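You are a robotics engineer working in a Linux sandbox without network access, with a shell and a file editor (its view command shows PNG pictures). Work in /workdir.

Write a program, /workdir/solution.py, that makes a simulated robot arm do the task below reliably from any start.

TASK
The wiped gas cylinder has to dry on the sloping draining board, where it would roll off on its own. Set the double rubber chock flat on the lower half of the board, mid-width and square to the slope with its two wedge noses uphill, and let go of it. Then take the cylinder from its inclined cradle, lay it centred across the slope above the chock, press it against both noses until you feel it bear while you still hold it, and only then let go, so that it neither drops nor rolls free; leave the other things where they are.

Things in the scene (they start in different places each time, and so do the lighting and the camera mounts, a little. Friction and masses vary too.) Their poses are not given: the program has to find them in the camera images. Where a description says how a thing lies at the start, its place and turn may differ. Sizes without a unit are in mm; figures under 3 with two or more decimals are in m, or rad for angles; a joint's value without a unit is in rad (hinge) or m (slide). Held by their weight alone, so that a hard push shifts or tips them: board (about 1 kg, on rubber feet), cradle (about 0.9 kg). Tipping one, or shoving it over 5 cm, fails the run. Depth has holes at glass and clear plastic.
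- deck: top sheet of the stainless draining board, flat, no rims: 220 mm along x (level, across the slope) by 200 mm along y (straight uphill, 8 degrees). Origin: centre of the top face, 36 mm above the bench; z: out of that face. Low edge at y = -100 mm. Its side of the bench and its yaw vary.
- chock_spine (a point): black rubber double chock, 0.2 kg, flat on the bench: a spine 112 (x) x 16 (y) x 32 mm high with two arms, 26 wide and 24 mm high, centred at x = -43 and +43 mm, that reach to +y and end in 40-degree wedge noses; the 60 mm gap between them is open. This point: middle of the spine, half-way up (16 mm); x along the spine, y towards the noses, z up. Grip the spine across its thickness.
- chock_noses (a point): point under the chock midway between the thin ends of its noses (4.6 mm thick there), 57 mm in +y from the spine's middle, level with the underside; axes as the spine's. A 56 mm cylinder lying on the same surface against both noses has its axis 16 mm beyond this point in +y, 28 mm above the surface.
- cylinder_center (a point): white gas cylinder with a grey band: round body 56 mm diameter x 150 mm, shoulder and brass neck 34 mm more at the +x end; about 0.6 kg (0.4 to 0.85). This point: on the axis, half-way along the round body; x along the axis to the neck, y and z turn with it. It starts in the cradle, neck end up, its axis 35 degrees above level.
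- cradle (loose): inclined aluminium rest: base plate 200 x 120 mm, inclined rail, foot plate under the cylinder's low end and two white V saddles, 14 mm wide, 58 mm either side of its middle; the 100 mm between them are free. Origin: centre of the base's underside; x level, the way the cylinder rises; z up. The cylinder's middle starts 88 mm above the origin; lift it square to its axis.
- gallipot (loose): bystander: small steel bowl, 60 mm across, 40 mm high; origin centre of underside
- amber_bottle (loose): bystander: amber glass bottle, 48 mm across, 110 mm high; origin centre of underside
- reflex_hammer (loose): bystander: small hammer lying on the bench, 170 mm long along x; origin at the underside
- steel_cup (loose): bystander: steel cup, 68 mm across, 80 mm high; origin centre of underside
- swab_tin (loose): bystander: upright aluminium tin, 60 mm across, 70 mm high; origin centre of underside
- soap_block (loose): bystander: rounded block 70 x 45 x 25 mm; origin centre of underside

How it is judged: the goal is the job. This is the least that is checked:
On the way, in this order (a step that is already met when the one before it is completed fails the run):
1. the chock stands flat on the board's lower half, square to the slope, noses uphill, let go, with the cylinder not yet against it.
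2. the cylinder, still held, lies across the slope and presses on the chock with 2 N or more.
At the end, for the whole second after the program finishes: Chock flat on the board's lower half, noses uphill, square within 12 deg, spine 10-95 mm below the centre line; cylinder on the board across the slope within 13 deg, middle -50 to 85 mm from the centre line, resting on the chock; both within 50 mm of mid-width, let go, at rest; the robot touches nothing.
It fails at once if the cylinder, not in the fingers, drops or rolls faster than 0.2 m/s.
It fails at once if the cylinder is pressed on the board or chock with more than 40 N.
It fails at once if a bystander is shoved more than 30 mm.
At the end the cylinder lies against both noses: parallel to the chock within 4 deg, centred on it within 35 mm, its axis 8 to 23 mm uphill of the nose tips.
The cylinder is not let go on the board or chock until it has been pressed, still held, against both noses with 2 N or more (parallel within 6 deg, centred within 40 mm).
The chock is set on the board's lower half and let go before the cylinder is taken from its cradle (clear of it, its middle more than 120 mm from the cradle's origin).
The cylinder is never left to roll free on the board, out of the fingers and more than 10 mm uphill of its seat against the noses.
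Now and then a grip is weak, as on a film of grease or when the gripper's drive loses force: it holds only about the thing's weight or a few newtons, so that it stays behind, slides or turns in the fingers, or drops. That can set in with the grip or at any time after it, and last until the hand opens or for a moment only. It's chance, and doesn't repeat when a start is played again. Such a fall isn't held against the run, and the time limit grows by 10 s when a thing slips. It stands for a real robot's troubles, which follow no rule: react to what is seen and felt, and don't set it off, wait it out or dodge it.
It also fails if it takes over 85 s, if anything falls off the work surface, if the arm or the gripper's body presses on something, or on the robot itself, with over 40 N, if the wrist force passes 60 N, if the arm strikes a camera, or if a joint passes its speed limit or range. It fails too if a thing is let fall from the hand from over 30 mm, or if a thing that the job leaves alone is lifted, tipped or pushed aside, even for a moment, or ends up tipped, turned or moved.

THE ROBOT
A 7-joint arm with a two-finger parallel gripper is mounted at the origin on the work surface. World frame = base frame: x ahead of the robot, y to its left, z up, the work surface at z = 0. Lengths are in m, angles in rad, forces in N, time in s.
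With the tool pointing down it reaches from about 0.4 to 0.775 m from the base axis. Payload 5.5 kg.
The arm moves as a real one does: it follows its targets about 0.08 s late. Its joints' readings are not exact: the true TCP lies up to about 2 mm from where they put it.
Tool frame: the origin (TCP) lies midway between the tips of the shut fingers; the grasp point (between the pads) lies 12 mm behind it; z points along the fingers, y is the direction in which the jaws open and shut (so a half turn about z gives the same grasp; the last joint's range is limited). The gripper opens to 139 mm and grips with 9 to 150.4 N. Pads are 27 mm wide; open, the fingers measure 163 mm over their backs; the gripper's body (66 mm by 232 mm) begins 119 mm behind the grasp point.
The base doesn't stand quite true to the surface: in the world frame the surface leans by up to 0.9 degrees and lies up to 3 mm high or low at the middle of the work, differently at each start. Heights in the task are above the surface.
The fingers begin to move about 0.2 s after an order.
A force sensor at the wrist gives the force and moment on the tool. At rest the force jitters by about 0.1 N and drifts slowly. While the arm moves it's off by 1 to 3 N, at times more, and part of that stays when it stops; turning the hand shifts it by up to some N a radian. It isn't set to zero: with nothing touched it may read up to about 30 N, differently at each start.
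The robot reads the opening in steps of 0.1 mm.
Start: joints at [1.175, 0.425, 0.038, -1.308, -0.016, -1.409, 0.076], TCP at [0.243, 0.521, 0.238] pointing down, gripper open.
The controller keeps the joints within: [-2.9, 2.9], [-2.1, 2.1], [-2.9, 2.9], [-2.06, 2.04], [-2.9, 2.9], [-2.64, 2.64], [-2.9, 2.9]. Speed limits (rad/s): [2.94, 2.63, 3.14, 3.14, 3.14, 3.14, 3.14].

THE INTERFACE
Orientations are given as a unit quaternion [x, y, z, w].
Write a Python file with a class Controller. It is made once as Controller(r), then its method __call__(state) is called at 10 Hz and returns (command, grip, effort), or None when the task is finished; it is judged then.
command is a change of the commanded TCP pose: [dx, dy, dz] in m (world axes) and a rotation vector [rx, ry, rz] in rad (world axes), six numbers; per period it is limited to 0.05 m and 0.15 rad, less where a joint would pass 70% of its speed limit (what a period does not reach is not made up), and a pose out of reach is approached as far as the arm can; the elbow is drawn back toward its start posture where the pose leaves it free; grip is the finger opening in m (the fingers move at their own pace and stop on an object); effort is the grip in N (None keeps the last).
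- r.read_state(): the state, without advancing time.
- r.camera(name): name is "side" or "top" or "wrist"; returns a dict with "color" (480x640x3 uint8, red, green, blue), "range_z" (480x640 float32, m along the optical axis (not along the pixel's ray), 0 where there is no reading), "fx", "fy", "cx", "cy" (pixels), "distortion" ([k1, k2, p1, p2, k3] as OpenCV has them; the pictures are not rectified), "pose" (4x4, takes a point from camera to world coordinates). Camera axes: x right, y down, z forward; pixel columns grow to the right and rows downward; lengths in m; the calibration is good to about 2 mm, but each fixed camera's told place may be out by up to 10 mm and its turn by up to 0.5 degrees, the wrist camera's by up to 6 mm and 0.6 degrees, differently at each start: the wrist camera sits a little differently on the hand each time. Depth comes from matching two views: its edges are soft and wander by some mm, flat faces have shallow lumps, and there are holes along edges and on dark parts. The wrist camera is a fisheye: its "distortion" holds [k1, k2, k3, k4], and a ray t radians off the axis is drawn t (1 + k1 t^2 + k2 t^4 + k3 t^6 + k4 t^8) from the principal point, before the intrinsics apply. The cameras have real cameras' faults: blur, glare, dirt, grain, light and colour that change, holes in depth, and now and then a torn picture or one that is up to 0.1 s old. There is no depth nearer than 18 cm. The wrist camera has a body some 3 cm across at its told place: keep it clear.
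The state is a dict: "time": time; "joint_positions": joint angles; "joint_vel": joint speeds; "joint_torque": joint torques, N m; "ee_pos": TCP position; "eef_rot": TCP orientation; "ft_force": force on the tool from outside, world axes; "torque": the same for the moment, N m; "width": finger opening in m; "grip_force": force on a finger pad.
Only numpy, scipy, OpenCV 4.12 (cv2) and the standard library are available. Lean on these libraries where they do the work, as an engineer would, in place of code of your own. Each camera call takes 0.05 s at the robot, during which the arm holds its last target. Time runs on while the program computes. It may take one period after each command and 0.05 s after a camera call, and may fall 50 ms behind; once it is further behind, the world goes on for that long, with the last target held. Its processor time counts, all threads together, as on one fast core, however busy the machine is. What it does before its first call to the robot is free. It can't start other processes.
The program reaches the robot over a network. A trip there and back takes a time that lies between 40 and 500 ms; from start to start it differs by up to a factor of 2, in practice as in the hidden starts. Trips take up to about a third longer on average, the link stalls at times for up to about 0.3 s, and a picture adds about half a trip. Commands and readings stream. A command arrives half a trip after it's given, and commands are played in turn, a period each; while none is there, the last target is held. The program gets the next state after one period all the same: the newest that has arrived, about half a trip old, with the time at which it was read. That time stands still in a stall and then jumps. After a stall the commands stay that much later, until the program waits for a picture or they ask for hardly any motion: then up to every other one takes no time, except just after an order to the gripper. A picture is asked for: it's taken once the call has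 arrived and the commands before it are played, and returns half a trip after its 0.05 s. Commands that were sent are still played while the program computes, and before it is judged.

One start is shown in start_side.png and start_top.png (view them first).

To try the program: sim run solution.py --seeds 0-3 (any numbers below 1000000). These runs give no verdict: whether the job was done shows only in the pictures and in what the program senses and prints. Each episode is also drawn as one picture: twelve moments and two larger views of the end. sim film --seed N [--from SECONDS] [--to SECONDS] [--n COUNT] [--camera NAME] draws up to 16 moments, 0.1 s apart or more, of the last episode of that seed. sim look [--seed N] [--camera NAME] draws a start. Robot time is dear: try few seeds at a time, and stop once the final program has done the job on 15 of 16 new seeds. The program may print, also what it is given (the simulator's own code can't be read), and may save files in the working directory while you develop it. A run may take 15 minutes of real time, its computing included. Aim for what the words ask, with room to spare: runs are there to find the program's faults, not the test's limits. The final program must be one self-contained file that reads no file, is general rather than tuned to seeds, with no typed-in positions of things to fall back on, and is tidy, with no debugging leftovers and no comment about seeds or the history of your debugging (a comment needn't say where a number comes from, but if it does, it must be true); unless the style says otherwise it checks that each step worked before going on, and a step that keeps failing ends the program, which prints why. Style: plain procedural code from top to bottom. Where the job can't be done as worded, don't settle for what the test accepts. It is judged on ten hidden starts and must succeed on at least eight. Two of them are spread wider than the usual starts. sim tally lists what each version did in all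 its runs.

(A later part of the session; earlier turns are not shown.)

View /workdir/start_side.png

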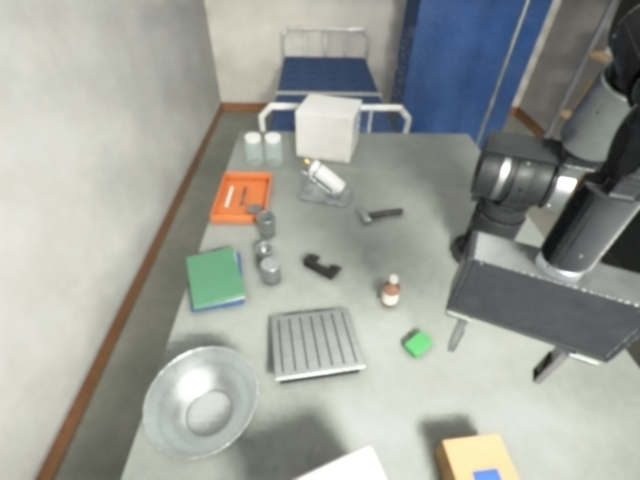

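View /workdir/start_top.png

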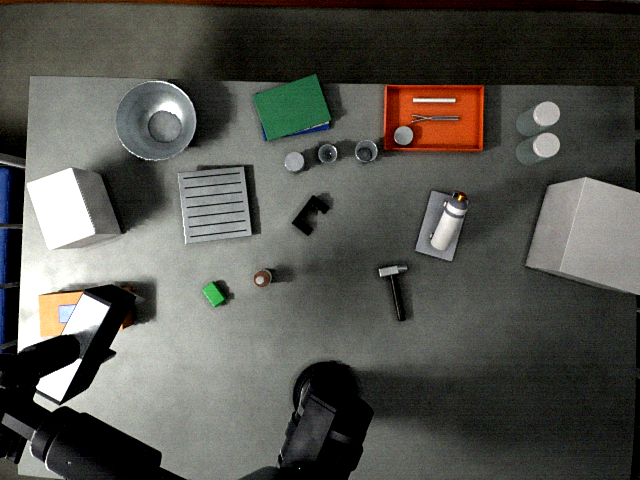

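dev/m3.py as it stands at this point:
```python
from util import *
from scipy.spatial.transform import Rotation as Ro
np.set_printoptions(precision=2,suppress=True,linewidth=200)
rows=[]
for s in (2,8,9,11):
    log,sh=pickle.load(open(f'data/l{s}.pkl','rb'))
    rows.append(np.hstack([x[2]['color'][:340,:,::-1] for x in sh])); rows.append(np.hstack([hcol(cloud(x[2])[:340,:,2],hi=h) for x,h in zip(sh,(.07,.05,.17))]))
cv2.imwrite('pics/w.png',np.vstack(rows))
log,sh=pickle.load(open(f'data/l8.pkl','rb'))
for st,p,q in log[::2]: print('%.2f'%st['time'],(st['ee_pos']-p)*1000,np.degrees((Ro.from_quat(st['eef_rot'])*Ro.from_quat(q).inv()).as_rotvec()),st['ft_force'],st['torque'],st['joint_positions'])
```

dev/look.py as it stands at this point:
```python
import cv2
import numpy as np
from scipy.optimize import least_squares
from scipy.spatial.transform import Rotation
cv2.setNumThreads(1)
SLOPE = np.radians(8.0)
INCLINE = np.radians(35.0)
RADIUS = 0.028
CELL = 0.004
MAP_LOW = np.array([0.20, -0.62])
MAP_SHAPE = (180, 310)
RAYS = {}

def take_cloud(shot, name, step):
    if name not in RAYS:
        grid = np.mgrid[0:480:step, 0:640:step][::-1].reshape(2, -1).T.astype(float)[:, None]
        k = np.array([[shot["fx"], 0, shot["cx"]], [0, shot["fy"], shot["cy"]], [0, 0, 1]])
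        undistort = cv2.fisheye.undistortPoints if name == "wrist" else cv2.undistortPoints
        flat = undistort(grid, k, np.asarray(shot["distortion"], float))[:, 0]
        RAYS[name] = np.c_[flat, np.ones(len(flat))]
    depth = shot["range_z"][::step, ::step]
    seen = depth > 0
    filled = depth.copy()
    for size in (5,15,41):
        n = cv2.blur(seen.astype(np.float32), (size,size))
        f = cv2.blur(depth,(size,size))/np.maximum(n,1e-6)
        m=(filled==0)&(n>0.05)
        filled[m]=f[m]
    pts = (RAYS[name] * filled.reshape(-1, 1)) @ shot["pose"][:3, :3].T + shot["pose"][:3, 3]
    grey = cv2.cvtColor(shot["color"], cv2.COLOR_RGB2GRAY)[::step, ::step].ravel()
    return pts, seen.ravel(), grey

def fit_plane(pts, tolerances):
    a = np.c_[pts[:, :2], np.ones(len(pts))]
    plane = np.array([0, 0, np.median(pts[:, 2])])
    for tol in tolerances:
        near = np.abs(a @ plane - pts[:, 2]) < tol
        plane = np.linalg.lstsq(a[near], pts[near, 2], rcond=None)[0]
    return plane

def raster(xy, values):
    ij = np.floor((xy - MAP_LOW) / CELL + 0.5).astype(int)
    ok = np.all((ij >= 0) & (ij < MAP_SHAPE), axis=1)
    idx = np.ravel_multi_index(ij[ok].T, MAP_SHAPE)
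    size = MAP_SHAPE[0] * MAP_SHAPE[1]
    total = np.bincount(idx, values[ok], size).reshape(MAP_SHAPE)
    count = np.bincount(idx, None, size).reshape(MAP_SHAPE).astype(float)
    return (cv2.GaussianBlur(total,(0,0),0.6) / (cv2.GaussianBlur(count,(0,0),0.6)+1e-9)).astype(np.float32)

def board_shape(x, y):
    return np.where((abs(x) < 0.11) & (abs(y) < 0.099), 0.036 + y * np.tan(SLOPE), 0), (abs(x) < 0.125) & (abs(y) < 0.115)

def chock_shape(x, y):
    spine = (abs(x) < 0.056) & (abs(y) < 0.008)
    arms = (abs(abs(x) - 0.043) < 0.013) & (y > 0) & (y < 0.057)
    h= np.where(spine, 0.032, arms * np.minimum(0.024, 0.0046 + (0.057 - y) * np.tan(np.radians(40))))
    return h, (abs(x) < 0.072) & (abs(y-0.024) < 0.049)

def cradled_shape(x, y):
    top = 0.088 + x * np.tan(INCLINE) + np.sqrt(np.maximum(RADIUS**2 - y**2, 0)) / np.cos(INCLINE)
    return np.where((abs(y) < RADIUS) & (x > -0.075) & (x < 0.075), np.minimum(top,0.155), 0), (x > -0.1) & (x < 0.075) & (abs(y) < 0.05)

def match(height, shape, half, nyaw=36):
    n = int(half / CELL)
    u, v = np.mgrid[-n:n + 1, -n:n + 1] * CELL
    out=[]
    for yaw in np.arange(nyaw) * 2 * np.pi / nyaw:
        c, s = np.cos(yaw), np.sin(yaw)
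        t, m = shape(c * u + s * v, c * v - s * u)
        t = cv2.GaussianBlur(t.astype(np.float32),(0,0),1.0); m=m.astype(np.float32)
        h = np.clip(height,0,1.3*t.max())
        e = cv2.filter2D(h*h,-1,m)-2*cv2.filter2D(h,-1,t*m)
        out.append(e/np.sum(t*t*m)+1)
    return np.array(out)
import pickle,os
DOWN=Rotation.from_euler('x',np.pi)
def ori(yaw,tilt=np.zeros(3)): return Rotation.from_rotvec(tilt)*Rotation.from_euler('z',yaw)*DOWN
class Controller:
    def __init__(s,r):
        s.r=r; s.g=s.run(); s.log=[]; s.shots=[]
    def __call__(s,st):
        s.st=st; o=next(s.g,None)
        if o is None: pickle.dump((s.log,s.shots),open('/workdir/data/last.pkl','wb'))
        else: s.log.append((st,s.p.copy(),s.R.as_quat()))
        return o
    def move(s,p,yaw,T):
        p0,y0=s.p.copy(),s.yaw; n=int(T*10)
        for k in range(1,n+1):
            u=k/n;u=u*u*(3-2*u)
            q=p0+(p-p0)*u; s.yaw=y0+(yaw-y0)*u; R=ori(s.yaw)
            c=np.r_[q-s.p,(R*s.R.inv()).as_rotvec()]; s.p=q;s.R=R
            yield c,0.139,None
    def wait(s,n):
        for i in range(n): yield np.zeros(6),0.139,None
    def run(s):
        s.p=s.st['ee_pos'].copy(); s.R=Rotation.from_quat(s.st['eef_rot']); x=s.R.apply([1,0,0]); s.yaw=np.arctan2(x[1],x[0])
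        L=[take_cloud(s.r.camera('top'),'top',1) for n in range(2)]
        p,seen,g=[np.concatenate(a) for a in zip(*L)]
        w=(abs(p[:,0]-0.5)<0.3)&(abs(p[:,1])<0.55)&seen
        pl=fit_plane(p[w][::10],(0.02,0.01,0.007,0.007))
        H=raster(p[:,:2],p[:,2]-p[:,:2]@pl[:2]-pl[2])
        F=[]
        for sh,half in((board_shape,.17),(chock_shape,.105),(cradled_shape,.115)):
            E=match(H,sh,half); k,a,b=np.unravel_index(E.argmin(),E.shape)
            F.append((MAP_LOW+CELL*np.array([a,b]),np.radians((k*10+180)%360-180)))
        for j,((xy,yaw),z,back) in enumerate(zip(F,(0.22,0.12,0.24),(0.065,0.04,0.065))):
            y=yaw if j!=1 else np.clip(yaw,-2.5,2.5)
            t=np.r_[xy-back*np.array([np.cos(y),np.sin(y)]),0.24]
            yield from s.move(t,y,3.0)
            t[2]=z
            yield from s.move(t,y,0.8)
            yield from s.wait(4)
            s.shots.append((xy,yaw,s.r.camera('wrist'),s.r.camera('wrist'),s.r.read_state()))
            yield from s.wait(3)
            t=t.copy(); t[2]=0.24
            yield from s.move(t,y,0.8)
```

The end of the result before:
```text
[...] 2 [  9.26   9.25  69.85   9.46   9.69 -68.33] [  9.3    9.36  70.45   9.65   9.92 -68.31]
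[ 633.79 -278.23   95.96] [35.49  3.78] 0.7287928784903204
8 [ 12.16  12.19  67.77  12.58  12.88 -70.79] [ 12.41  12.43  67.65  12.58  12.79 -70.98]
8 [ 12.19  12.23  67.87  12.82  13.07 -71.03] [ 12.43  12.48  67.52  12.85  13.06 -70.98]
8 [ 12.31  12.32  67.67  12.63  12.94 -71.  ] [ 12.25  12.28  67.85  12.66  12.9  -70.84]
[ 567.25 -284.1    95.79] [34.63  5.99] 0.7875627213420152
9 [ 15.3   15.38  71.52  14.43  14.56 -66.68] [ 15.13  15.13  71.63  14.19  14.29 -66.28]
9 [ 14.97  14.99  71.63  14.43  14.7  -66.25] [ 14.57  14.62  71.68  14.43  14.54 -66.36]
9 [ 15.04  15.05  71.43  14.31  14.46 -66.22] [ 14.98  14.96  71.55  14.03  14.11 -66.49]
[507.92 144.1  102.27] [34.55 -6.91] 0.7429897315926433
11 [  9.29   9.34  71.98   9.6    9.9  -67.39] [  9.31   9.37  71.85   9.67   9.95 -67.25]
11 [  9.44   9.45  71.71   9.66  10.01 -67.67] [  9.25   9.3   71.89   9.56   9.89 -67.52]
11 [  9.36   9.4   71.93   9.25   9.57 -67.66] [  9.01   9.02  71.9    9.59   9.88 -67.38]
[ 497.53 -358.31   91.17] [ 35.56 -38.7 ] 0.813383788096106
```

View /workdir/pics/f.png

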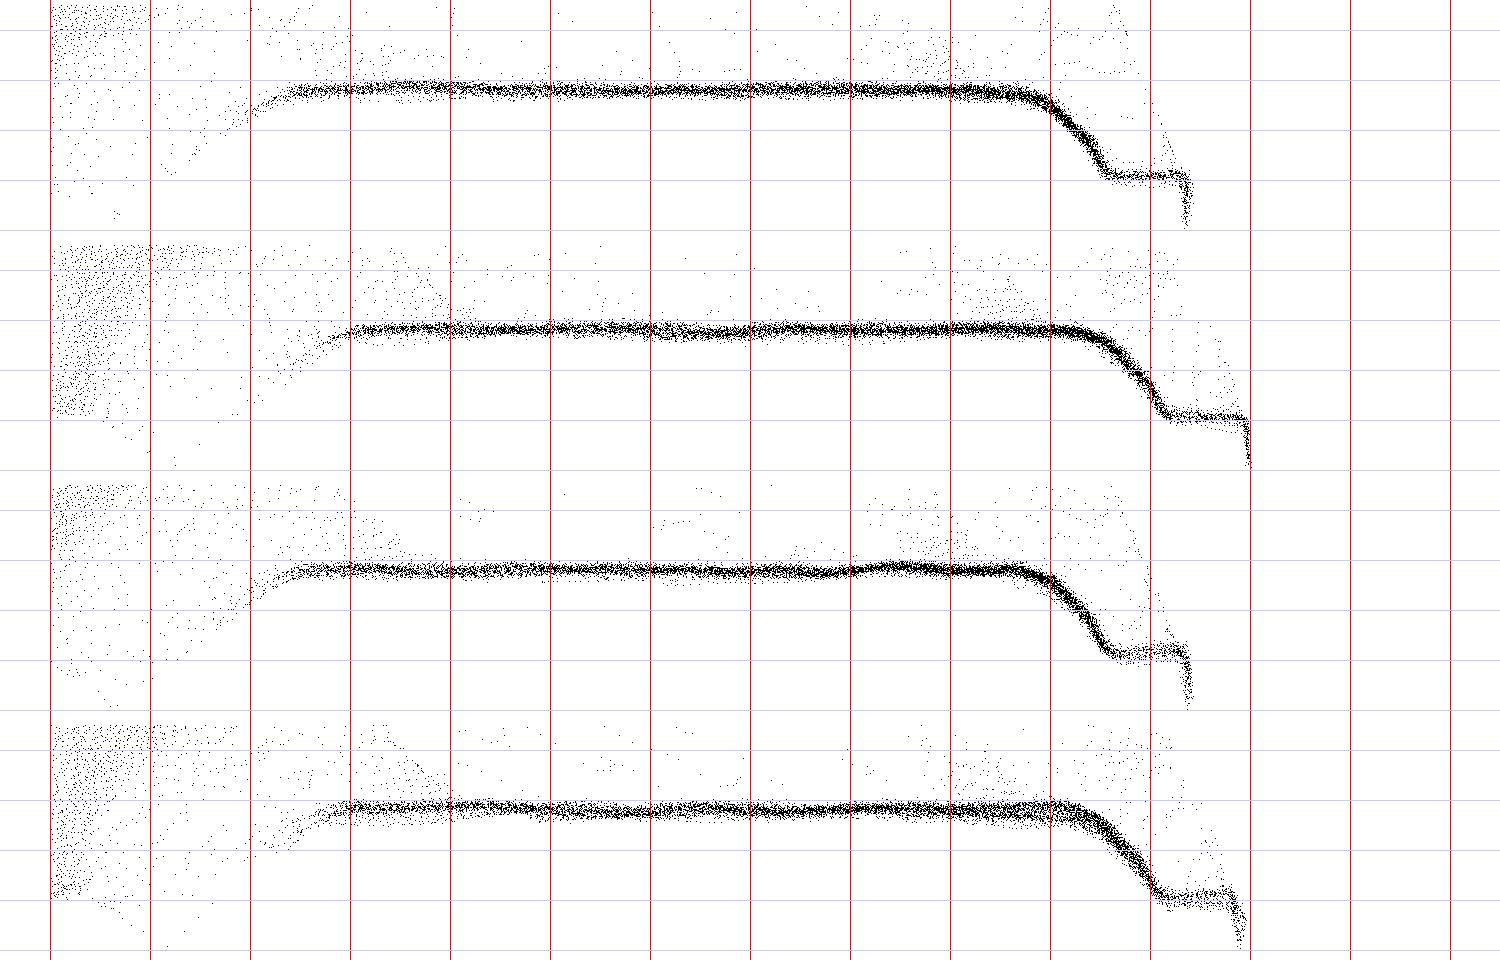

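```bash
cd /workdir; cat > dev/part_see.py <<'E'
"""Chock a gas cylinder on a sloping draining board.

The top camera finds each thing roughly, the wrist camera measures it, and the wrist force guides
every contact. The job is a generator: each `yield` is one command to the robot.
"""
from types import SimpleNamespace

import cv2
import numpy as np
from scipy.ndimage import map_coordinates
from scipy.optimize import least_squares
from scipy.spatial.transform import Rotation

cv2.setNumThreads(1)

# The things (m, rad).
SLOPE = np.radians(8.0)
INCLINE = np.radians(35.0)
RADIUS = 0.028
SEAT = 0.073                # from the chock's spine to the axis of a seated cylinder
SPINE_Y = -0.058            # where on the deck the spine goes
CYLINDER_OUTLINE = np.array([(-0.075, 0), (-0.075, RADIUS), (0.076, RADIUS), (0.082, 0.025),
                             (0.089, 0.017), (0.093, 0.011), (0.109, 0.011), (0.109, 0)])

# The robot.
PERIOD = 0.1
PAD_DEPTH = 0.012           # grasp point behind the TCP
PAD_HALF_WIDTH = 0.0135
FULL_OPEN = 0.139
MAX_TWIST = 2.65            # of the hand against the arm's heading, inside the last joint's range
TRAVEL_Z = 0.23
UP = np.array([0.0, 0.0, 1.0])
HAND_DOWN = Rotation.from_euler("x", np.pi)

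# Height maps.
CELL = 0.004
WORK_CENTRE = np.array([0.55, 0.0])
WORK_SPAN = np.array([0.38, 0.66])


class GiveUp(Exception):
    """The job cannot be finished; the message says why."""


# ---------------------------------------------------------------- geometry

def wrap(angle):
    return (angle + np.pi) % (2 * np.pi) - np.pi


def unit(v):
    return v / np.linalg.norm(v)


def heading(v):
    return np.arctan2(v[1], v[0])


def level(yaw):
    return np.array([np.cos(yaw), np.sin(yaw), 0.0])


def frame(origin, x, z):
    """A frame with the given x axis and its z axis as near to `z` as that allows."""
    x = unit(x)
    y = unit(np.cross(z, x))
    z = np.cross(x, y)
    return SimpleNamespace(origin=origin, x=x, y=y, z=z, axes=np.c_[x, y, z])


def local(f, points):
    return (points - f.origin) @ f.axes


def world(f, point):
    return f.origin + f.axes @ point


def fit_plane(points, plane, tolerances):
    """Tighten z = a x + b y + c onto the points that lie near it."""
    rows = np.c_[points[:, :2], np.ones(len(points))]
    for tolerance in tolerances:
        near = np.abs(rows @ plane - points[:, 2]) < tolerance
        if near.sum() > 100:
            plane = np.linalg.lstsq(rows[near], points[near, 2], rcond=None)[0]
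    return plane


def plane_z(plane, xy):
    return xy[..., :2] @ plane[:2] + plane[2]


def plane_of(f):
    return np.r_[-f.z[:2], f.z @ f.origin] / f.z[2]


def frame_on(plane, xy, yaw):
    x = level(yaw)
    x[2] = x[:2] @ plane[:2]
    return frame(np.r_[xy[:2], plane_z(plane, xy)], x, np.r_[-plane[:2], 1.0])


def around(points, centre, radius):
    return points[np.linalg.norm(points[:, :2] - centre[:2], axis=1) < radius]


# ---------------------------------------------------------------- shapes, as seen from above
# Each gives the height over (x, y) and the patch in which that height is expected.

def board_shape(x, y):
    deck = (abs(x) < 0.110) & (abs(y) < 0.099)
    return deck * (0.036 + y * np.tan(SLOPE)), (abs(x) < 0.125) & (abs(y) < 0.115)


def chock_shape(x, y):
    spine = (abs(x) < 0.056) & (abs(y) < 0.008)
    arms = (abs(abs(x) - 0.043) < 0.013) & (y > 0) & (y < 0.057)
    arm_height = np.minimum(0.024, 0.0046 + (0.057 - y) * np.tan(np.radians(40)))
    return np.where(spine, 0.032, arms * arm_height), (abs(x) < 0.068) & (abs(y - 0.024) < 0.045)


def cradled_shape(x, y):
    arch = np.sqrt(np.maximum(RADIUS**2 - y**2, 0))
    top = np.minimum(0.088 + x * np.tan(INCLINE) + arch / np.cos(INCLINE), 0.155)
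    return (arch > 0) * (abs(x) < 0.075) * top, (x > -0.1) & (x < 0.075) & (abs(y) < 0.05)


def lying_shape(x, y):
    arch = np.sqrt(np.maximum(RADIUS**2 - y**2, 0))
    return (arch > 0) * (abs(x) < 0.08) * (RADIUS + arch), (abs(x) < 0.095) & (abs(y) < 0.042)


def outline_distance(along, radial):
    """Distance of points, given along and off the cylinder's axis, from its surface."""
    offset = np.c_[along, radial][:, None] - CYLINDER_OUTLINE[:-1]
    edge = np.diff(CYLINDER_OUTLINE, axis=0)
    share = np.clip(np.sum(offset * edge, axis=2) / np.sum(edge**2, axis=1), 0, 1)
    distance = np.linalg.norm(offset - share[..., None] * edge, axis=2).min(axis=1)
    inside = radial < np.interp(along, *CYLINDER_OUTLINE[1:-1].T, left=0, right=0)
    return np.where(inside, -distance, distance)


# ---------------------------------------------------------------- seeing

def picture_points(bot, name):
    """World points of one depth picture, with the top camera's holes filled from their rims."""
    shot = bot.r.camera(name)
    step = 2 if name == "wrist" else 1
    if name not in bot.rays:
        pixels = np.mgrid[0:480:step, 0:640:step][::-1].reshape(2, -1).T.astype(float)
        matrix = np.array([[shot["fx"], 0, shot["cx"]], [0, shot["fy"], shot["cy"]], [0, 0, 1]])
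        undistort = cv2.fisheye.undistortPoints if name == "wrist" else cv2.undistortPoints
        flat = undistort(pixels[:, None], matrix, np.asarray(shot["distortion"], float))[:, 0]
        bot.rays[name] = np.c_[flat, np.ones(len(flat))]
    raw = shot["range_z"][::step, ::step]
    depth = raw.copy()
    for size in (5, 15) if name == "top" else ():
        share = cv2.blur((raw > 0).astype(np.float32), (size, size))
        holes = (depth == 0) & (share > 0.1)
        depth[holes] = cv2.blur(raw, (size, size))[holes] / share[holes]
    seen = depth.ravel() > 0
    points = bot.rays[name][seen] * depth.reshape(-1, 1)[seen]
    return points @ shot["pose"][:3, :3].T + shot["pose"][:3, 3]


def wrist_points(bot):
    """World points from the wrist camera, corrected for how it sits on the hand."""
    return picture_points(bot, "wrist") + bot.rot.apply(bot.camera_shift)


def calibrate_wrist_camera(bot):
    """Find the shift that puts the open fingers, as the camera sees them, where they really are."""
    shifts = []
    for _ in range(3):
        p = bot.rot.inv().apply(picture_points(bot, "wrist") - bot.state["ee_pos"])
        p = p[(abs(p[:, 2] + 0.038) < 0.018) & (abs(p[:, 0]) < 0.03)
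              & (abs(abs(p[:, 1]) - bot.state["width"] / 2) < 0.025)]
        corners = []
        for finger in (p[p[:, 1] > 0], p[p[:, 1] < 0]):
            if len(finger) > 50:
                front = np.percentile(finger[:, 0], 85)
                pad = finger[abs(finger[:, 0] - front + 0.012) < 0.007]
                corners.append((front, np.median(pad[:, 1])))
        if len(corners) == 2:
            shifts.append((PAD_HALF_WIDTH, 0) - np.mean(corners, axis=0))
    if not shifts:
        raise GiveUp("the wrist camera does not show the fingers")
    bot.camera_shift = np.r_[np.nanmedian(shifts, axis=0), 0]


def bench_plane(points):
    low = points[abs(points[:, 2]) < 0.03][::5]
    return fit_plane(low, np.array([0, 0, np.median(low[:, 2])]), (0.015, 0.008, 0.005, 0.005))


def heights(points, bench, deck=None):
    """The points with z measured from the bench, or from the deck where that is under them."""
    height = points[:, 2] - plane_z(bench, points)
    if deck is not None:
        on_deck = local(deck, points)
        over = (abs(on_deck[:, 0]) < 0.122) & (abs(on_deck[:, 1]) < 0.112)
        height = np.where(over, height - 0.036 - on_deck[:, 1] * np.sin(SLOPE), height)
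    return np.c_[points[:, :2], np.maximum(height, 0)]


def survey(bot, deck=None):
    """Heights over the whole work area, from the top camera."""
    points = np.vstack([picture_points(bot, "top") for _ in range(2)])
    points = points[np.all(abs(points[:, :2] - WORK_CENTRE) < WORK_SPAN, axis=1)]
    return heights(points, bench_plane(points), deck)


def search(relief, shape, centre, span, count=1):
    """The best places for a shape in a relief, best first, as (misfit, xy, yaw)."""
    low = centre[:2] - span
    size = tuple((np.ones(2) * 2 * span / CELL).astype(int))
    cells = np.rint((relief[:, :2] - low) / CELL).astype(int)
    inside = np.all((cells >= 0) & (cells < size), axis=1)
    index = np.ravel_multi_index(cells[inside].T, size)
    total, number = (cv2.GaussianBlur(np.bincount(index, w, np.prod(size)).reshape(size), (0, 0), 0.6)
                     for w in (relief[inside, 2], np.ones(len(index))))
    u, v = np.mgrid[-42:43, -42:43] * CELL
    tallest, patch = shape(u, v)
    height = np.minimum(total / (number + 1e-9), 1.3 * tallest.max()).astype(np.float32)
    within = abs(u[:, 0]) <= np.hypot(u, v)[patch].max()
    u, v = u[within][:, within], v[within][:, within]
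    yaws = np.radians(np.arange(-180, 180, 10))
    misfit = []
    for c, s in zip(np.cos(yaws), np.sin(yaws)):
        model, patch = (a.astype(np.float32) for a in shape(c * u + s * v, c * v - s * u))
        model = cv2.GaussianBlur(model, (0, 0), 1.0) * patch
        error = cv2.filter2D(height**2, -1, patch) - 2 * cv2.filter2D(height, -1, model)
        misfit.append(1 + error / np.sum(model**2))
    best, turn = np.min(misfit, axis=0), np.argmin(misfit, axis=0)
    found = []
    for _ in range(count):
        i, j = np.unravel_index(best.argmin(), size)
        found.append((best[i, j], low + CELL * np.array([i, j]), yaws[turn[i, j]]))
        best[max(i - 15, 0):i + 16, max(j - 15, 0):j + 16] = np.inf
    return found


def refine(points, shape, guess):
    """Slide and turn a frame in its own plane until the shape fits. Gives (frame, misfit)."""
    model = cv2.GaussianBlur(shape(*np.mgrid[-160:161, -160:161] * 0.001)[0], (0, 0), 2.0)
    p = local(guess, points)
    p = p[shape(p[:, 0], p[:, 1])[1] & (p[:, 2] < 1.5 * model.max())]
    if len(p) < 500:
        return guess, np.inf
    p = p[::len(p) // 4000 + 1]

    def error(v):
        c, s = np.cos(v[2]), np.sin(v[2])
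        xy = (p[:, :2] - v[:2]) @ np.array([[c, -s], [s, c]])
        return map_coordinates(model, xy.T * 1000 + 160, order=1) - p[:, 2]

    fit = least_squares(error, np.zeros(3), x_scale=(1, 1, 15), loss="soft_l1", f_scale=0.004, max_nfev=30)
    found = frame(world(guess, np.r_[fit.x[:2], 0]), guess.axes @ level(fit.x[2]), guess.z)
    return found, np.sum(fit.fun**2) / np.sum((fit.fun + p[:, 2])**2)


def measure_board(points, xy, yaw):
    """The deck's frame, or None if the board is not there."""
    base, misfit = refine(points, board_shape, frame_on(bench_plane(points), xy, yaw))
    base, misfit = refine(points, board_shape, base)
    guess = frame(world(base, [0, 0, 0.036]), base.x, base.z - np.tan(SLOPE) * base.y)
    plane = fit_plane(around(points, base.origin, 0.095), plane_of(guess), (0.008, 0.003, 0.002))
    deck = frame_on(plane, base.origin, heading(base.x))
    if misfit < 0.1 and deck.z @ guess.z > np.cos(np.radians(2.5)):
        return deck
    return None


def on_deck(deck, point):
    return bool(np.all(abs(local(deck, point)[:2]) < (0.11, 0.10)))


def measure_chock(points, near, deck):
    """The frame under the spine of a chock standing flat on the bench or deck, or None."""
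    bench = bench_plane(points)
    _, xy, yaw = search(heights(points, bench, deck), chock_shape, near, 0.13)[0]
    support = plane_of(deck) if on_deck(deck, np.r_[xy, deck.origin[2]]) else bench
    support = fit_plane(around(points, xy, 0.1), support, (0.006, 0.003, 0.002))
    chock, misfit = refine(points, chock_shape, frame_on(support, xy, yaw))
    chock, misfit = refine(points, chock_shape, chock)
    return chock if misfit < 0.15 else None


def fit_cylinder(points, guess):
    """Fit the cylinder's surface from a guessed frame. Gives (frame, points on it)."""
    points = points[np.linalg.norm(points - guess.origin, axis=1) < 0.15]

    def posed(v):
        return frame(world(guess, v[:3]), guess.axes @ np.r_[1, v[3:]], UP)

    def error(v, p):
        q = local(posed(v), p)
        return outline_distance(q[:, 0], np.hypot(q[:, 1], q[:, 2]))

    v = np.zeros(5)
    for tolerance in (0.025, 0.012, 0.006, 0.003):
        upper = points[local(posed(v), points)[:, 2] > -0.003]
        near = upper[abs(error(v, upper)) < tolerance]
        if len(near) < 200:
            return guess, 0
        v = least_squares(error, v, args=(near[::len(near) // 700 + 1],), x_scale=(1, 1, 1, 15, 15),
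                          loss="soft_l1", f_scale=tolerance / 5, max_nfev=12).x
    return posed(v), int(np.sum(abs(error(v, near)) < 0.0015))
E
cat > dev/t3.py <<'E'
from part_see import *
import pickle,time
np.set_printoptions(precision=4,suppress=True,linewidth=200)
class R:
    def camera(s,n): return s.shot
r=R(); bot=SimpleNamespace(r=r,rays={},camera_shift=np.zeros(3))
import part_see
orig=part_see.refine
def rf(*a):
    o=orig(*a); print('   misfit %.3f'%o[1],end=''); return o
part_see.refine=rf
for s in (2,8,9,11):
    log,sh=pickle.load(open(f'data/l{s}.pkl','rb'))
    for k in (2,3):
      for j,x in enumerate(sh):
        r.shot=x[k]; bot.state=x[4]; bot.rot=Rotation.from_quat(x[4]['eef_rot'])
        if j==0: calibrate_wrist_camera(bot); print(s,bot.camera_shift)
        t=time.process_time()
        p=wrist_points(bot)
        if j==0: f=deck=measure_board(p,x[0],x[1])
        if j==1: f=measure_chock(p,x[0],deck)
        if j==2: f,n=fit_cylinder(p,frame(np.r_[x[0],0.088],level(x[1])+np.tan(INCLINE)*UP,UP)); print(n,end='')
        print('  ',f.origin,'%.2f'%np.degrees(heading(f.x)),f.z,'%.2fs'%(time.process_time()-t))
E
OMP_NUM_THREADS=1 python3 dev/t3.py
```

```text
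2 [ 0.0042 -0.001   0.    ]
   misfit 0.015   misfit 0.016   [0.481  0.1716 0.0361] -12.02 [-0.0302 -0.1451  0.989 ] 0.04s
   misfit 0.038   misfit 0.038   [ 0.5895 -0.0592 -0.0022] 31.02 [-0.0058 -0.0083  0.9999] 0.08s
2194   [ 0.6207 -0.2785  0.0837] 3.79 [-0.5748 -0.0381  0.8174] 0.06s
2 [ 0.004  -0.0009  0.    ]
   misfit 0.012   misfit 0.016   [0.481  0.172  0.0361] -12.07 [-0.03   -0.1449  0.989 ] 0.04s
   misfit 0.042   misfit 0.042   [ 0.5894 -0.0594 -0.0022] 31.27 [-0.0047 -0.0082  1.    ] 0.08s
2241   [ 0.6208 -0.2785  0.0839] 3.49 [-0.5747 -0.035   0.8176] 0.05s
8 [0.0012 0.0015 0.    ]
   misfit 0.014   misfit 0.014   [0.4544 0.3364 0.0389] 8.00 [ 0.0272 -0.1341  0.9906] 0.04s
   misfit 0.039   misfit 0.039   [0.5193 0.1655 0.0022] -139.38 [ 0.0057 -0.0055  1.    ] 0.08s
2274   [ 0.5606 -0.2864  0.0904] 5.86 [-0.5627 -0.0577  0.8246] 0.06s
8 [0.001  0.0017 0.    ]
   misfit 0.013   misfit 0.014   [0.4547 0.3354 0.0388] 8.03 [ 0.0276 -0.1335  0.9907] 0.04s
   misfit 0.039   misfit 0.039   [0.5196 0.1656 0.0022] -139.43 [ 0.0061 -0.0058  1.    ] 0.08s
2321   [ 0.5604 -0.2866  0.0902] 5.81 [-0.5655 -0.0575  0.8227] 0.06s
9 [-0.0014 -0.0024  0.    ]
   misfit 0.008   misfit 0.008   [ 0.5021 -0.1891  0.0418] 7.93 [ 0.0211 -0.133   0.9909] 0.03s
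   misfit 0.136   misfit 0.112   [ 0.6369 -0.0423  0.0027] 135.10 [ 0.0127 -0.0015  0.9999] 0.07s
2275   [0.4899 0.1492 0.0903] -7.33 [-0.5645  0.0726  0.8223] 0.06s
9 [-0.0011 -0.0027  0.    ]
   misfit 0.010   misfit 0.011   [ 0.5026 -0.1894  0.0417] 8.36 [ 0.0222 -0.1338  0.9908] 0.04s
   misfit 0.152   misfit 0.126   [ 0.6366 -0.0423  0.0028] 135.19 [ 0.0127 -0.0014  0.9999] 0.07s
2268   [0.4906 0.1493 0.0904] -7.22 [-0.567   0.0718  0.8206] 0.06s
11 [ 0.004  -0.0023  0.    ]
   misfit 0.012   misfit 0.013   [0.5857 0.2408 0.031 ] -13.23 [-0.0327 -0.1258  0.9915] 0.04s
   misfit 0.032   misfit 0.032   [ 0.4632 -0.003  -0.0052] 154.94 [-0.0126 -0.0016  0.9999] 0.08s
2183   [ 0.4949 -0.3531  0.0847] -37.61 [-0.4568  0.352   0.817 ] 0.06s
11 [ 0.004  -0.0023  0.    ]
   misfit 0.016   misfit 0.016   [0.5853 0.2402 0.0309] -13.11 [-0.0334 -0.1252  0.9916] 0.03s
   misfit 0.032   misfit 0.032   [ 0.4633 -0.0029 -0.0052] 155.20 [-0.0128 -0.0022  0.9999] 0.07s
2214   [ 0.4951 -0.3529  0.0848] -37.76 [-0.4569  0.3539  0.8161] 0.06s
```

```bash
cd /workdir; python3 - <<'E'
s=open('dev/part_see.py').read()
s=s.replace('''    support = plane_of(deck) if on_deck(deck, np.r_[xy, deck.origin[2]]) else bench
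''','''    support = plane_of(deck)
    if over_deck(deck, xy):
        points = points[over_deck(deck, points)]
    else:
        points, support = points[~over_deck(deck, points, 0.008)], bench
''')
s=s.replace('''def on_deck(deck, point):
    return bool(np.all(abs(local(deck, point)[:2]) < (0.11, 0.10)))


''','')
s=s.replace('''        on_deck = local(deck, points)
        over = (abs(on_deck[:, 0]) < 0.122) & (abs(on_deck[:, 1]) < 0.112)
        height = np.where(over, height - 0.036 - on_deck[:, 1] * np.sin(SLOPE), height)
''','''        height -= over_deck(deck, points, 0.012) * (plane_z(plane_of(deck), points) - plane_z(deck.bench, points))
''')
s=s.replace('''def around(points''','''def over_deck(deck, points, margin=0.0):
    offset = (points[..., :2] - deck.origin[:2]) @ deck.axes[:2, :2]
    return np.all(abs(offset) < np.array([0.110, 0.098]) + margin, axis=-1)


def around(points''')
s=s.replace('''    if misfit < 0.1 and deck.z''','''    deck.bench = plane_of(base)
    if misfit < 0.1 and deck.z''')
s=s.replace("misfit < 0.15","misfit < 0.2")
open('dev/part_see.py','w').write(s)
E
cat > dev/part_move.py <<'E'


# ---------------------------------------------------------------- moving

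def step(bot, pos, rot):
    """Command one period's motion."""
    command = np.r_[pos - bot.pos, (rot * bot.rot.inv()).as_rotvec()]
    bot.pos, bot.rot = pos, rot
    yield command, bot.opening, bot.effort


def wait(bot, seconds):
    for _ in range(round(seconds / PERIOD)):
        yield from step(bot, bot.pos, bot.rot)


def settle(bot):
    """Wait until the arm has played its commands and stands still."""
    for _ in range(15):
        before = bot.state
        yield from wait(bot, PERIOD)
        moved = np.linalg.norm(bot.state["ee_pos"] - before["ee_pos"])
        behind = np.linalg.norm(bot.state["ee_pos"] - bot.pos)
        turn = (Rotation.from_quat(bot.state["eef_rot"]) * bot.rot.inv()).magnitude()
        if bot.state["time"] > before["time"] and moved < 0.0006 and behind < 0.003 and turn < 0.01:
            return
    bot.pos, bot.rot = bot.state["ee_pos"].copy(), Rotation.from_quat(bot.state["eef_rot"])


def hand(x, z=UP):
    """The hand's orientation with its x axis along `x`, its fingers pointing against `z`."""
    return Rotation.from_matrix(frame(None, x, -z).axes)


def twist(pos, x):
    return wrap(heading(x) - heading(pos))


def split_pose(pos, rot):
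    """A pose as radius, heading, height, the hand's twist and its tilt."""
    axis = np.cross(-UP, rot.apply(UP))
    tilt = axis / np.sinc(np.arcsin(min(np.linalg.norm(axis), 1)) / np.pi)
    x = (Rotation.from_rotvec(-tilt) * rot).apply([1, 0, 0])
    return np.r_[np.hypot(*pos[:2]), heading(pos), pos[2], twist(pos, x), tilt]


def join_pose(v):
    rot = Rotation.from_rotvec(v[4:]) * Rotation.from_euler("z", v[1] + v[3]) * HAND_DOWN
    return v[0] * level(v[1]) + v[2] * UP, rot


def path(bot, pos, rot, speed, swing):
    """Smooth poses to a goal, one a period: straight, or swung about the base."""
    start, a, b = bot.pos, split_pose(bot.pos, bot.rot), split_pose(pos, rot)
    distance = np.linalg.norm(pos - start)
    turn = max(abs(b[3] - a[3]), np.linalg.norm([b[1] + b[3] - a[1] - a[3], *(b[4:] - a[4:])]))
    seconds = max(1.5 * distance / speed, 1.5 * turn / 1.35, np.sqrt(6 * distance / 1.0), np.sqrt(6 * turn / 4.0))
    for u in np.linspace(0, 1, int(seconds / PERIOD) + 2)[1:]:
        u = u * u * (3 - 2 * u)
        swung, turned = join_pose(a + u * (b - a))
        yield swung if swing else start + u * (pos - start), turned


def move(bot, pos, rot=None, speed=0.3, swing=False):
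    for pose in path(bot, pos, bot.rot if rot is None else rot, speed, swing):
        yield from step(bot, *pose)


def travel(bot, pos, rot, z=TRAVEL_Z):
    """Go to a pose by way of a height that clears everything on the bench."""
    if bot.pos[2] < z - 0.01:
        yield from move(bot, np.r_[bot.pos[:2], z])
    yield from move(bot, np.r_[pos[:2], max(pos[2], z)], rot, speed=0.45, swing=True)
    if pos[2] < z:
        yield from move(bot, pos)


def look_at(bot, xy, yaw, z):
    """Hold the wrist camera over a place, with the TCP at height z."""
    yaw = heading(xy) + np.clip(twist(xy, level(yaw)), -MAX_TWIST + 0.15, MAX_TWIST - 0.15)
    pos = np.r_[xy[:2], z] - (0.02 + 0.2 * z) * level(yaw)
    pos[:2] = unit(pos[:2]) * np.clip(np.linalg.norm(pos[:2]), 0.41, 0.74)
    yield from travel(bot, pos, hand(level(yaw)))
    yield from settle(bot)


def set_fingers(bot, opening, effort=None):
    """Order an opening and wait until the fingers have stopped."""
    bot.opening, bot.effort = opening, effort
    yield from wait(bot, 0.4)
    for _ in range(25):
        before = bot.state
        yield from wait(bot, PERIOD)
        if bot.state["time"] > before["time"] and abs(bot.state["width"] - before["width"]) < 0.0003:
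            return


def wrench(bot, periods=3):
    """The mean force and moment over a few periods at rest."""
    readings = []
    for _ in range(periods):
        yield from wait(bot, PERIOD)
        readings.append(np.r_[bot.state["ft_force"], bot.state["torque"]])
    return np.mean(readings, axis=0)


def creep(bot, velocity, distance, zero, along, force):
    """Move slowly until the force along a direction is reached. True if it was."""
    for _ in range(int(distance / np.linalg.norm(velocity) / PERIOD)):
        yield from step(bot, bot.pos + velocity * PERIOD, bot.rot)
        if (bot.state["ft_force"] - zero[:3]) @ along > force:
            return True
    return False
E
cat > dev/part_exp.py <<'E'

def mark(bot,*a): print('%.1f'%bot.state['time'],*a)
def job(bot):
    calibrate_wrist_camera(bot)
    relief = survey(bot)
    _, xy, yaw = search(relief, board_shape, WORK_CENTRE, WORK_SPAN)[0]
    yield from look_at(bot, xy, yaw, 0.24)
    deck = measure_board(wrist_points(bot), xy, yaw); mark(bot,'deck',deck.origin,deck.z)
    _, cxy, cyaw = search(relief, cradled_shape, WORK_CENTRE, WORK_SPAN)[0]
    relief[over_deck(deck,relief,0.015),2]=0
    _, xy, yaw = search(relief, chock_shape, WORK_CENTRE, WORK_SPAN)[0]
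    yield from look_at(bot, xy, yaw, 0.2)
    chock = measure_chock(wrist_points(bot), xy, deck); mark(bot,'chock',chock.origin)
    bot.opening=0.044
    yield from move(bot, world(chock,[0,0,0.16]), hand(chock.x,chock.z))
    yield from move(bot, world(chock,[0,0,0.008]),speed=0.2)
    yield from settle(bot)
    mark(bot,'close')
    yield from set_fingers(bot,0,50)
    mark(bot,'lift')
    yield from travel(bot, world(deck,[0,SPINE_Y,0.04]), hand(deck.x,deck.z))
    yield from settle(bot); bot.r.camera('wrist')
    yield from move(bot, world(deck,[0,SPINE_Y,0.014]))
    yield from settle(bot)
    zero=yield from wrench(bot)
    mark(bot,'creep')
    yield from creep(bot,-0.005*deck.z,0.015,zero,deck.z,3)
    mark(bot,'touch')
    yield from wait(bot,0.8)
    yield from set_fingers(bot,0.04)
    yield from move(bot,bot.pos+0.06*deck.z)
    bot.opening=FULL_OPEN
    yield from move(bot,bot.pos+0.06*deck.z-0.04*deck.x)
    yield from settle(bot)
    chock = measure_chock(wrist_points(bot), bot.pos, deck); mark(bot,'chock',local(deck,chock.origin),np.degrees(heading(chock.x)-heading(deck.x)))
    yield from look_at(bot, cxy, cyaw, 0.24)
    cyl,n=fit_cylinder(wrist_points(bot),frame(np.r_[cxy,0.088],level(cyaw)+np.tan(INCLINE)*UP,UP)); mark(bot,'cyl',cyl.origin,n)
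    bot.opening=0.09
    yield from move(bot, world(cyl,[0,0,0.09]), hand(cyl.x,cyl.z))
    yield from move(bot, world(cyl,[0,0,-PAD_DEPTH]),speed=0.15)
    yield from settle(bot)
    mark(bot,'close')
    yield from set_fingers(bot,0,90)
    mark(bot,'lift')
    yield from move(bot,bot.pos+0.04*cyl.z,speed=0.1)
    yield from settle(bot)
    def inhand():
        g=frame(bot.pos-PAD_DEPTH*bot.rot.apply(UP),bot.rot.apply([1,0,0]),-bot.rot.apply(UP))
        c,n=fit_cylinder(wrist_points(bot),g); mark(bot,'inhand',local(g,c.origin)*1000,np.degrees(c.x@g.axes),n)
    inhand()
    yield from travel(bot, world(chock,[0,SEAT+0.008,0.05]), hand(chock.x,chock.z))
    yield from settle(bot)
    inhand()
    yield from move(bot, world(chock,[0,SEAT+0.008,0.022]))
    yield from settle(bot)
    zero=yield from wrench(bot)
    mark(bot,'creep'); bot.chock=chock
    yield from creep(bot,-0.004*deck.z,0.015,zero,deck.z,2)
    mark(bot,'touch')
    yield from wait(bot,0.8)
    yield from creep(bot,0.002*deck.z,0.005,zero,-deck.z,-0.7)
    yield from wait(bot,0.8)
    mark(bot,'slide')
    yield from creep(bot,-0.004*chock.y,0.014,zero,chock.y,5)
    yield from wait(bot,0.8)
    mark(bot,'down')
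    yield from creep(bot,-0.002*chock.z,0.004,zero,chock.z,10)
    yield from wait(bot,0.8)
    mark(bot,'open')
    yield from set_fingers(bot,0.075)
    yield from move(bot,bot.pos+0.1*deck.z)
    bot.opening=FULL_OPEN
    yield from move(bot,bot.pos+0.03*deck.z-0.05*deck.x)
    yield from settle(bot)
    c,n=fit_cylinder(wrist_points(bot),frame(world(chock,[0,SEAT,RADIUS]),chock.x,UP)); mark(bot,'end',local(chock,c.origin)*1000,np.degrees(c.x@chock.axes),n)

class Controller:
    def __init__(self, r):
        state = r.read_state()
        self.bot = SimpleNamespace(r=r, state=state, pos=state["ee_pos"].copy(),
                                   rot=Rotation.from_quat(state["eef_rot"]), opening=FULL_OPEN,
                                   effort=None, rays={}, camera_shift=np.zeros(3))
        self.job = job(self.bot)

    def __call__(self, state):
        self.bot.state = state
        return next(self.job, None)
E
cat > dev/wrap.py <<'E'

import pickle as _pk, traceback as _tb
np.set_printoptions(precision=3,suppress=True,linewidth=200)
_C=Controller
class _R:
    def __init__(s,r): s.r=r; s.shots=[]
    def read_state(s): return s.r.read_state()
    def camera(s,n):
        c=s.r.camera(n); s.shots.append((n,s.r.read_state(),c)); return c
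class Controller:
    def __init__(s,r):
        s.r=_R(r); s.c=_C(s.r); s.log=[]; s.marks=[]
        global print
        import builtins
        def print(*a):
            s.marks.append((len(s.log),' '.join(map(str,a)))); builtins.print(*a)
    def dump(s):
        b=s.c.bot
        _pk.dump(dict(log=s.log,shots=s.r.shots,marks=s.marks,deck=getattr(b,'deck',None),chock=getattr(b,'chock',None)),open('/workdir/data/last.pkl','wb'))
    def __call__(s,st):
        try: o=s.c(st)
        except Exception: print(_tb.format_exc()); o=None
        b=s.c.bot
        s.log.append((st,b.pos.copy(),b.rot.as_quat(),b.opening))
        if o is None: s.dump()
        return o
E
cat > dev/show.py <<'E'
import pickle,sys,numpy as np
from scipy.spatial.transform import Rotation as Ro
d=pickle.load(open(f'data/r{sys.argv[1]}.pkl','rb')); a,b=map(float,sys.argv[2:4]); k=int(sys.argv[4]) if len(sys.argv)>4 else 1
f=d['chock'] or d['deck']; A=f.axes if f else np.eye(3); o=f.origin if f else 0
z=None
F=lambda v,n=1:' '.join('%6.*f'%(n,x) for x in v)
for i,(st,p,q,op) in enumerate(d['log']):
    if not a<=st['time']<=b: continue
    for j,m in d['marks']:
        if j==i: print('##',m)
    w=np.r_[st['ft_force']@A,st['torque']@A]
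    if z is None: z=w
    if i%k==0: print('%.2f c'%st['time'],F((p-o)@A*1000),'| m',F((st['ee_pos']-o)@A*1000),'| F',F((w-z)[:3]),'| T',F((w-z)[3:],2),'| w %.1f g %.0f'%(st['width']*1000,st['grip_force']))
E
cat dev/part_see.py dev/part_move.py dev/part_exp.py dev/wrap.py > dev/exp.py; for s in 0 1; do sim run dev/exp.py --seeds $s-$s; mv data/last.pkl data/r$s.pkl; done
```

```text
seed 0: ran (21.22 s, 1.03 s of it while the program computed)
  peaks (forces smoothed over 0.04 s; joint_speed as a share of its limit): {'wrist_N': 38.95, 'joint_speed': 0.41}
  printed:
    2.9 deck [0.51  0.299 0.046] [-0.03  -0.155  0.988]
    6.5 chock [ 0.495 -0.035  0.006]
    8.8 close
    9.3 lift
    15.2 creep
    16.4 touch
    Traceback (most recent call last):
      File "/workdir/dev/exp.py", line 533, in __call__
        try: o=s.c(st)
               ~~~^^^^
      File "/workdir/dev/exp.py", line 512, in __call__
        return next(self.job, None)
      File "/workdir/dev/exp.py", line 460, in job
        chock = measure_chock(wrist_points(bot), bot.pos, deck); mark(bot,'chock',local(deck,chock.origin),np.degrees(heading(chock.x)-heading(deck.x)))
                                                                                             ^^^^^^^^^^^^
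    AttributeError: 'NoneType' object has no attribute 'origin'
seed 0 drawn, picture: /workdir/pics/film_17_0.png
1 run
seed 1: ran (25.49 s, 1.06 s of it while the program computed)
  peaks (forces smoothed over 0.04 s; joint_speed as a share of its limit): {'wrist_N': 11.48, 'joint_speed': 0.28}
  printed:
    5.6 deck [ 0.451 -0.351  0.039] [ 0.046 -0.137  0.99 ]
    9.8 chock [ 0.474 -0.011  0.002]
    12.2 close
    12.8 lift
    19.5 creep
    20.7 touch
    Traceback (most recent call last):
      File "/workdir/dev/exp.py", line 533, in __call__
        try: o=s.c(st)
               ~~~^^^^
      File "/workdir/dev/exp.py", line 512, in __call__
        return next(self.job, None)
      File "/workdir/dev/exp.py", line 460, in job
        chock = measure_chock(wrist_points(bot), bot.pos, deck); mark(bot,'chock',local(deck,chock.origin),np.degrees(heading(chock.x)-heading(deck.x)))
                                                                                             ^^^^^^^^^^^^
    AttributeError: 'NoneType' object has no attribute 'origin'
seed 1 drawn, picture: /workdir/pics/film_18_1.png
1 run
```

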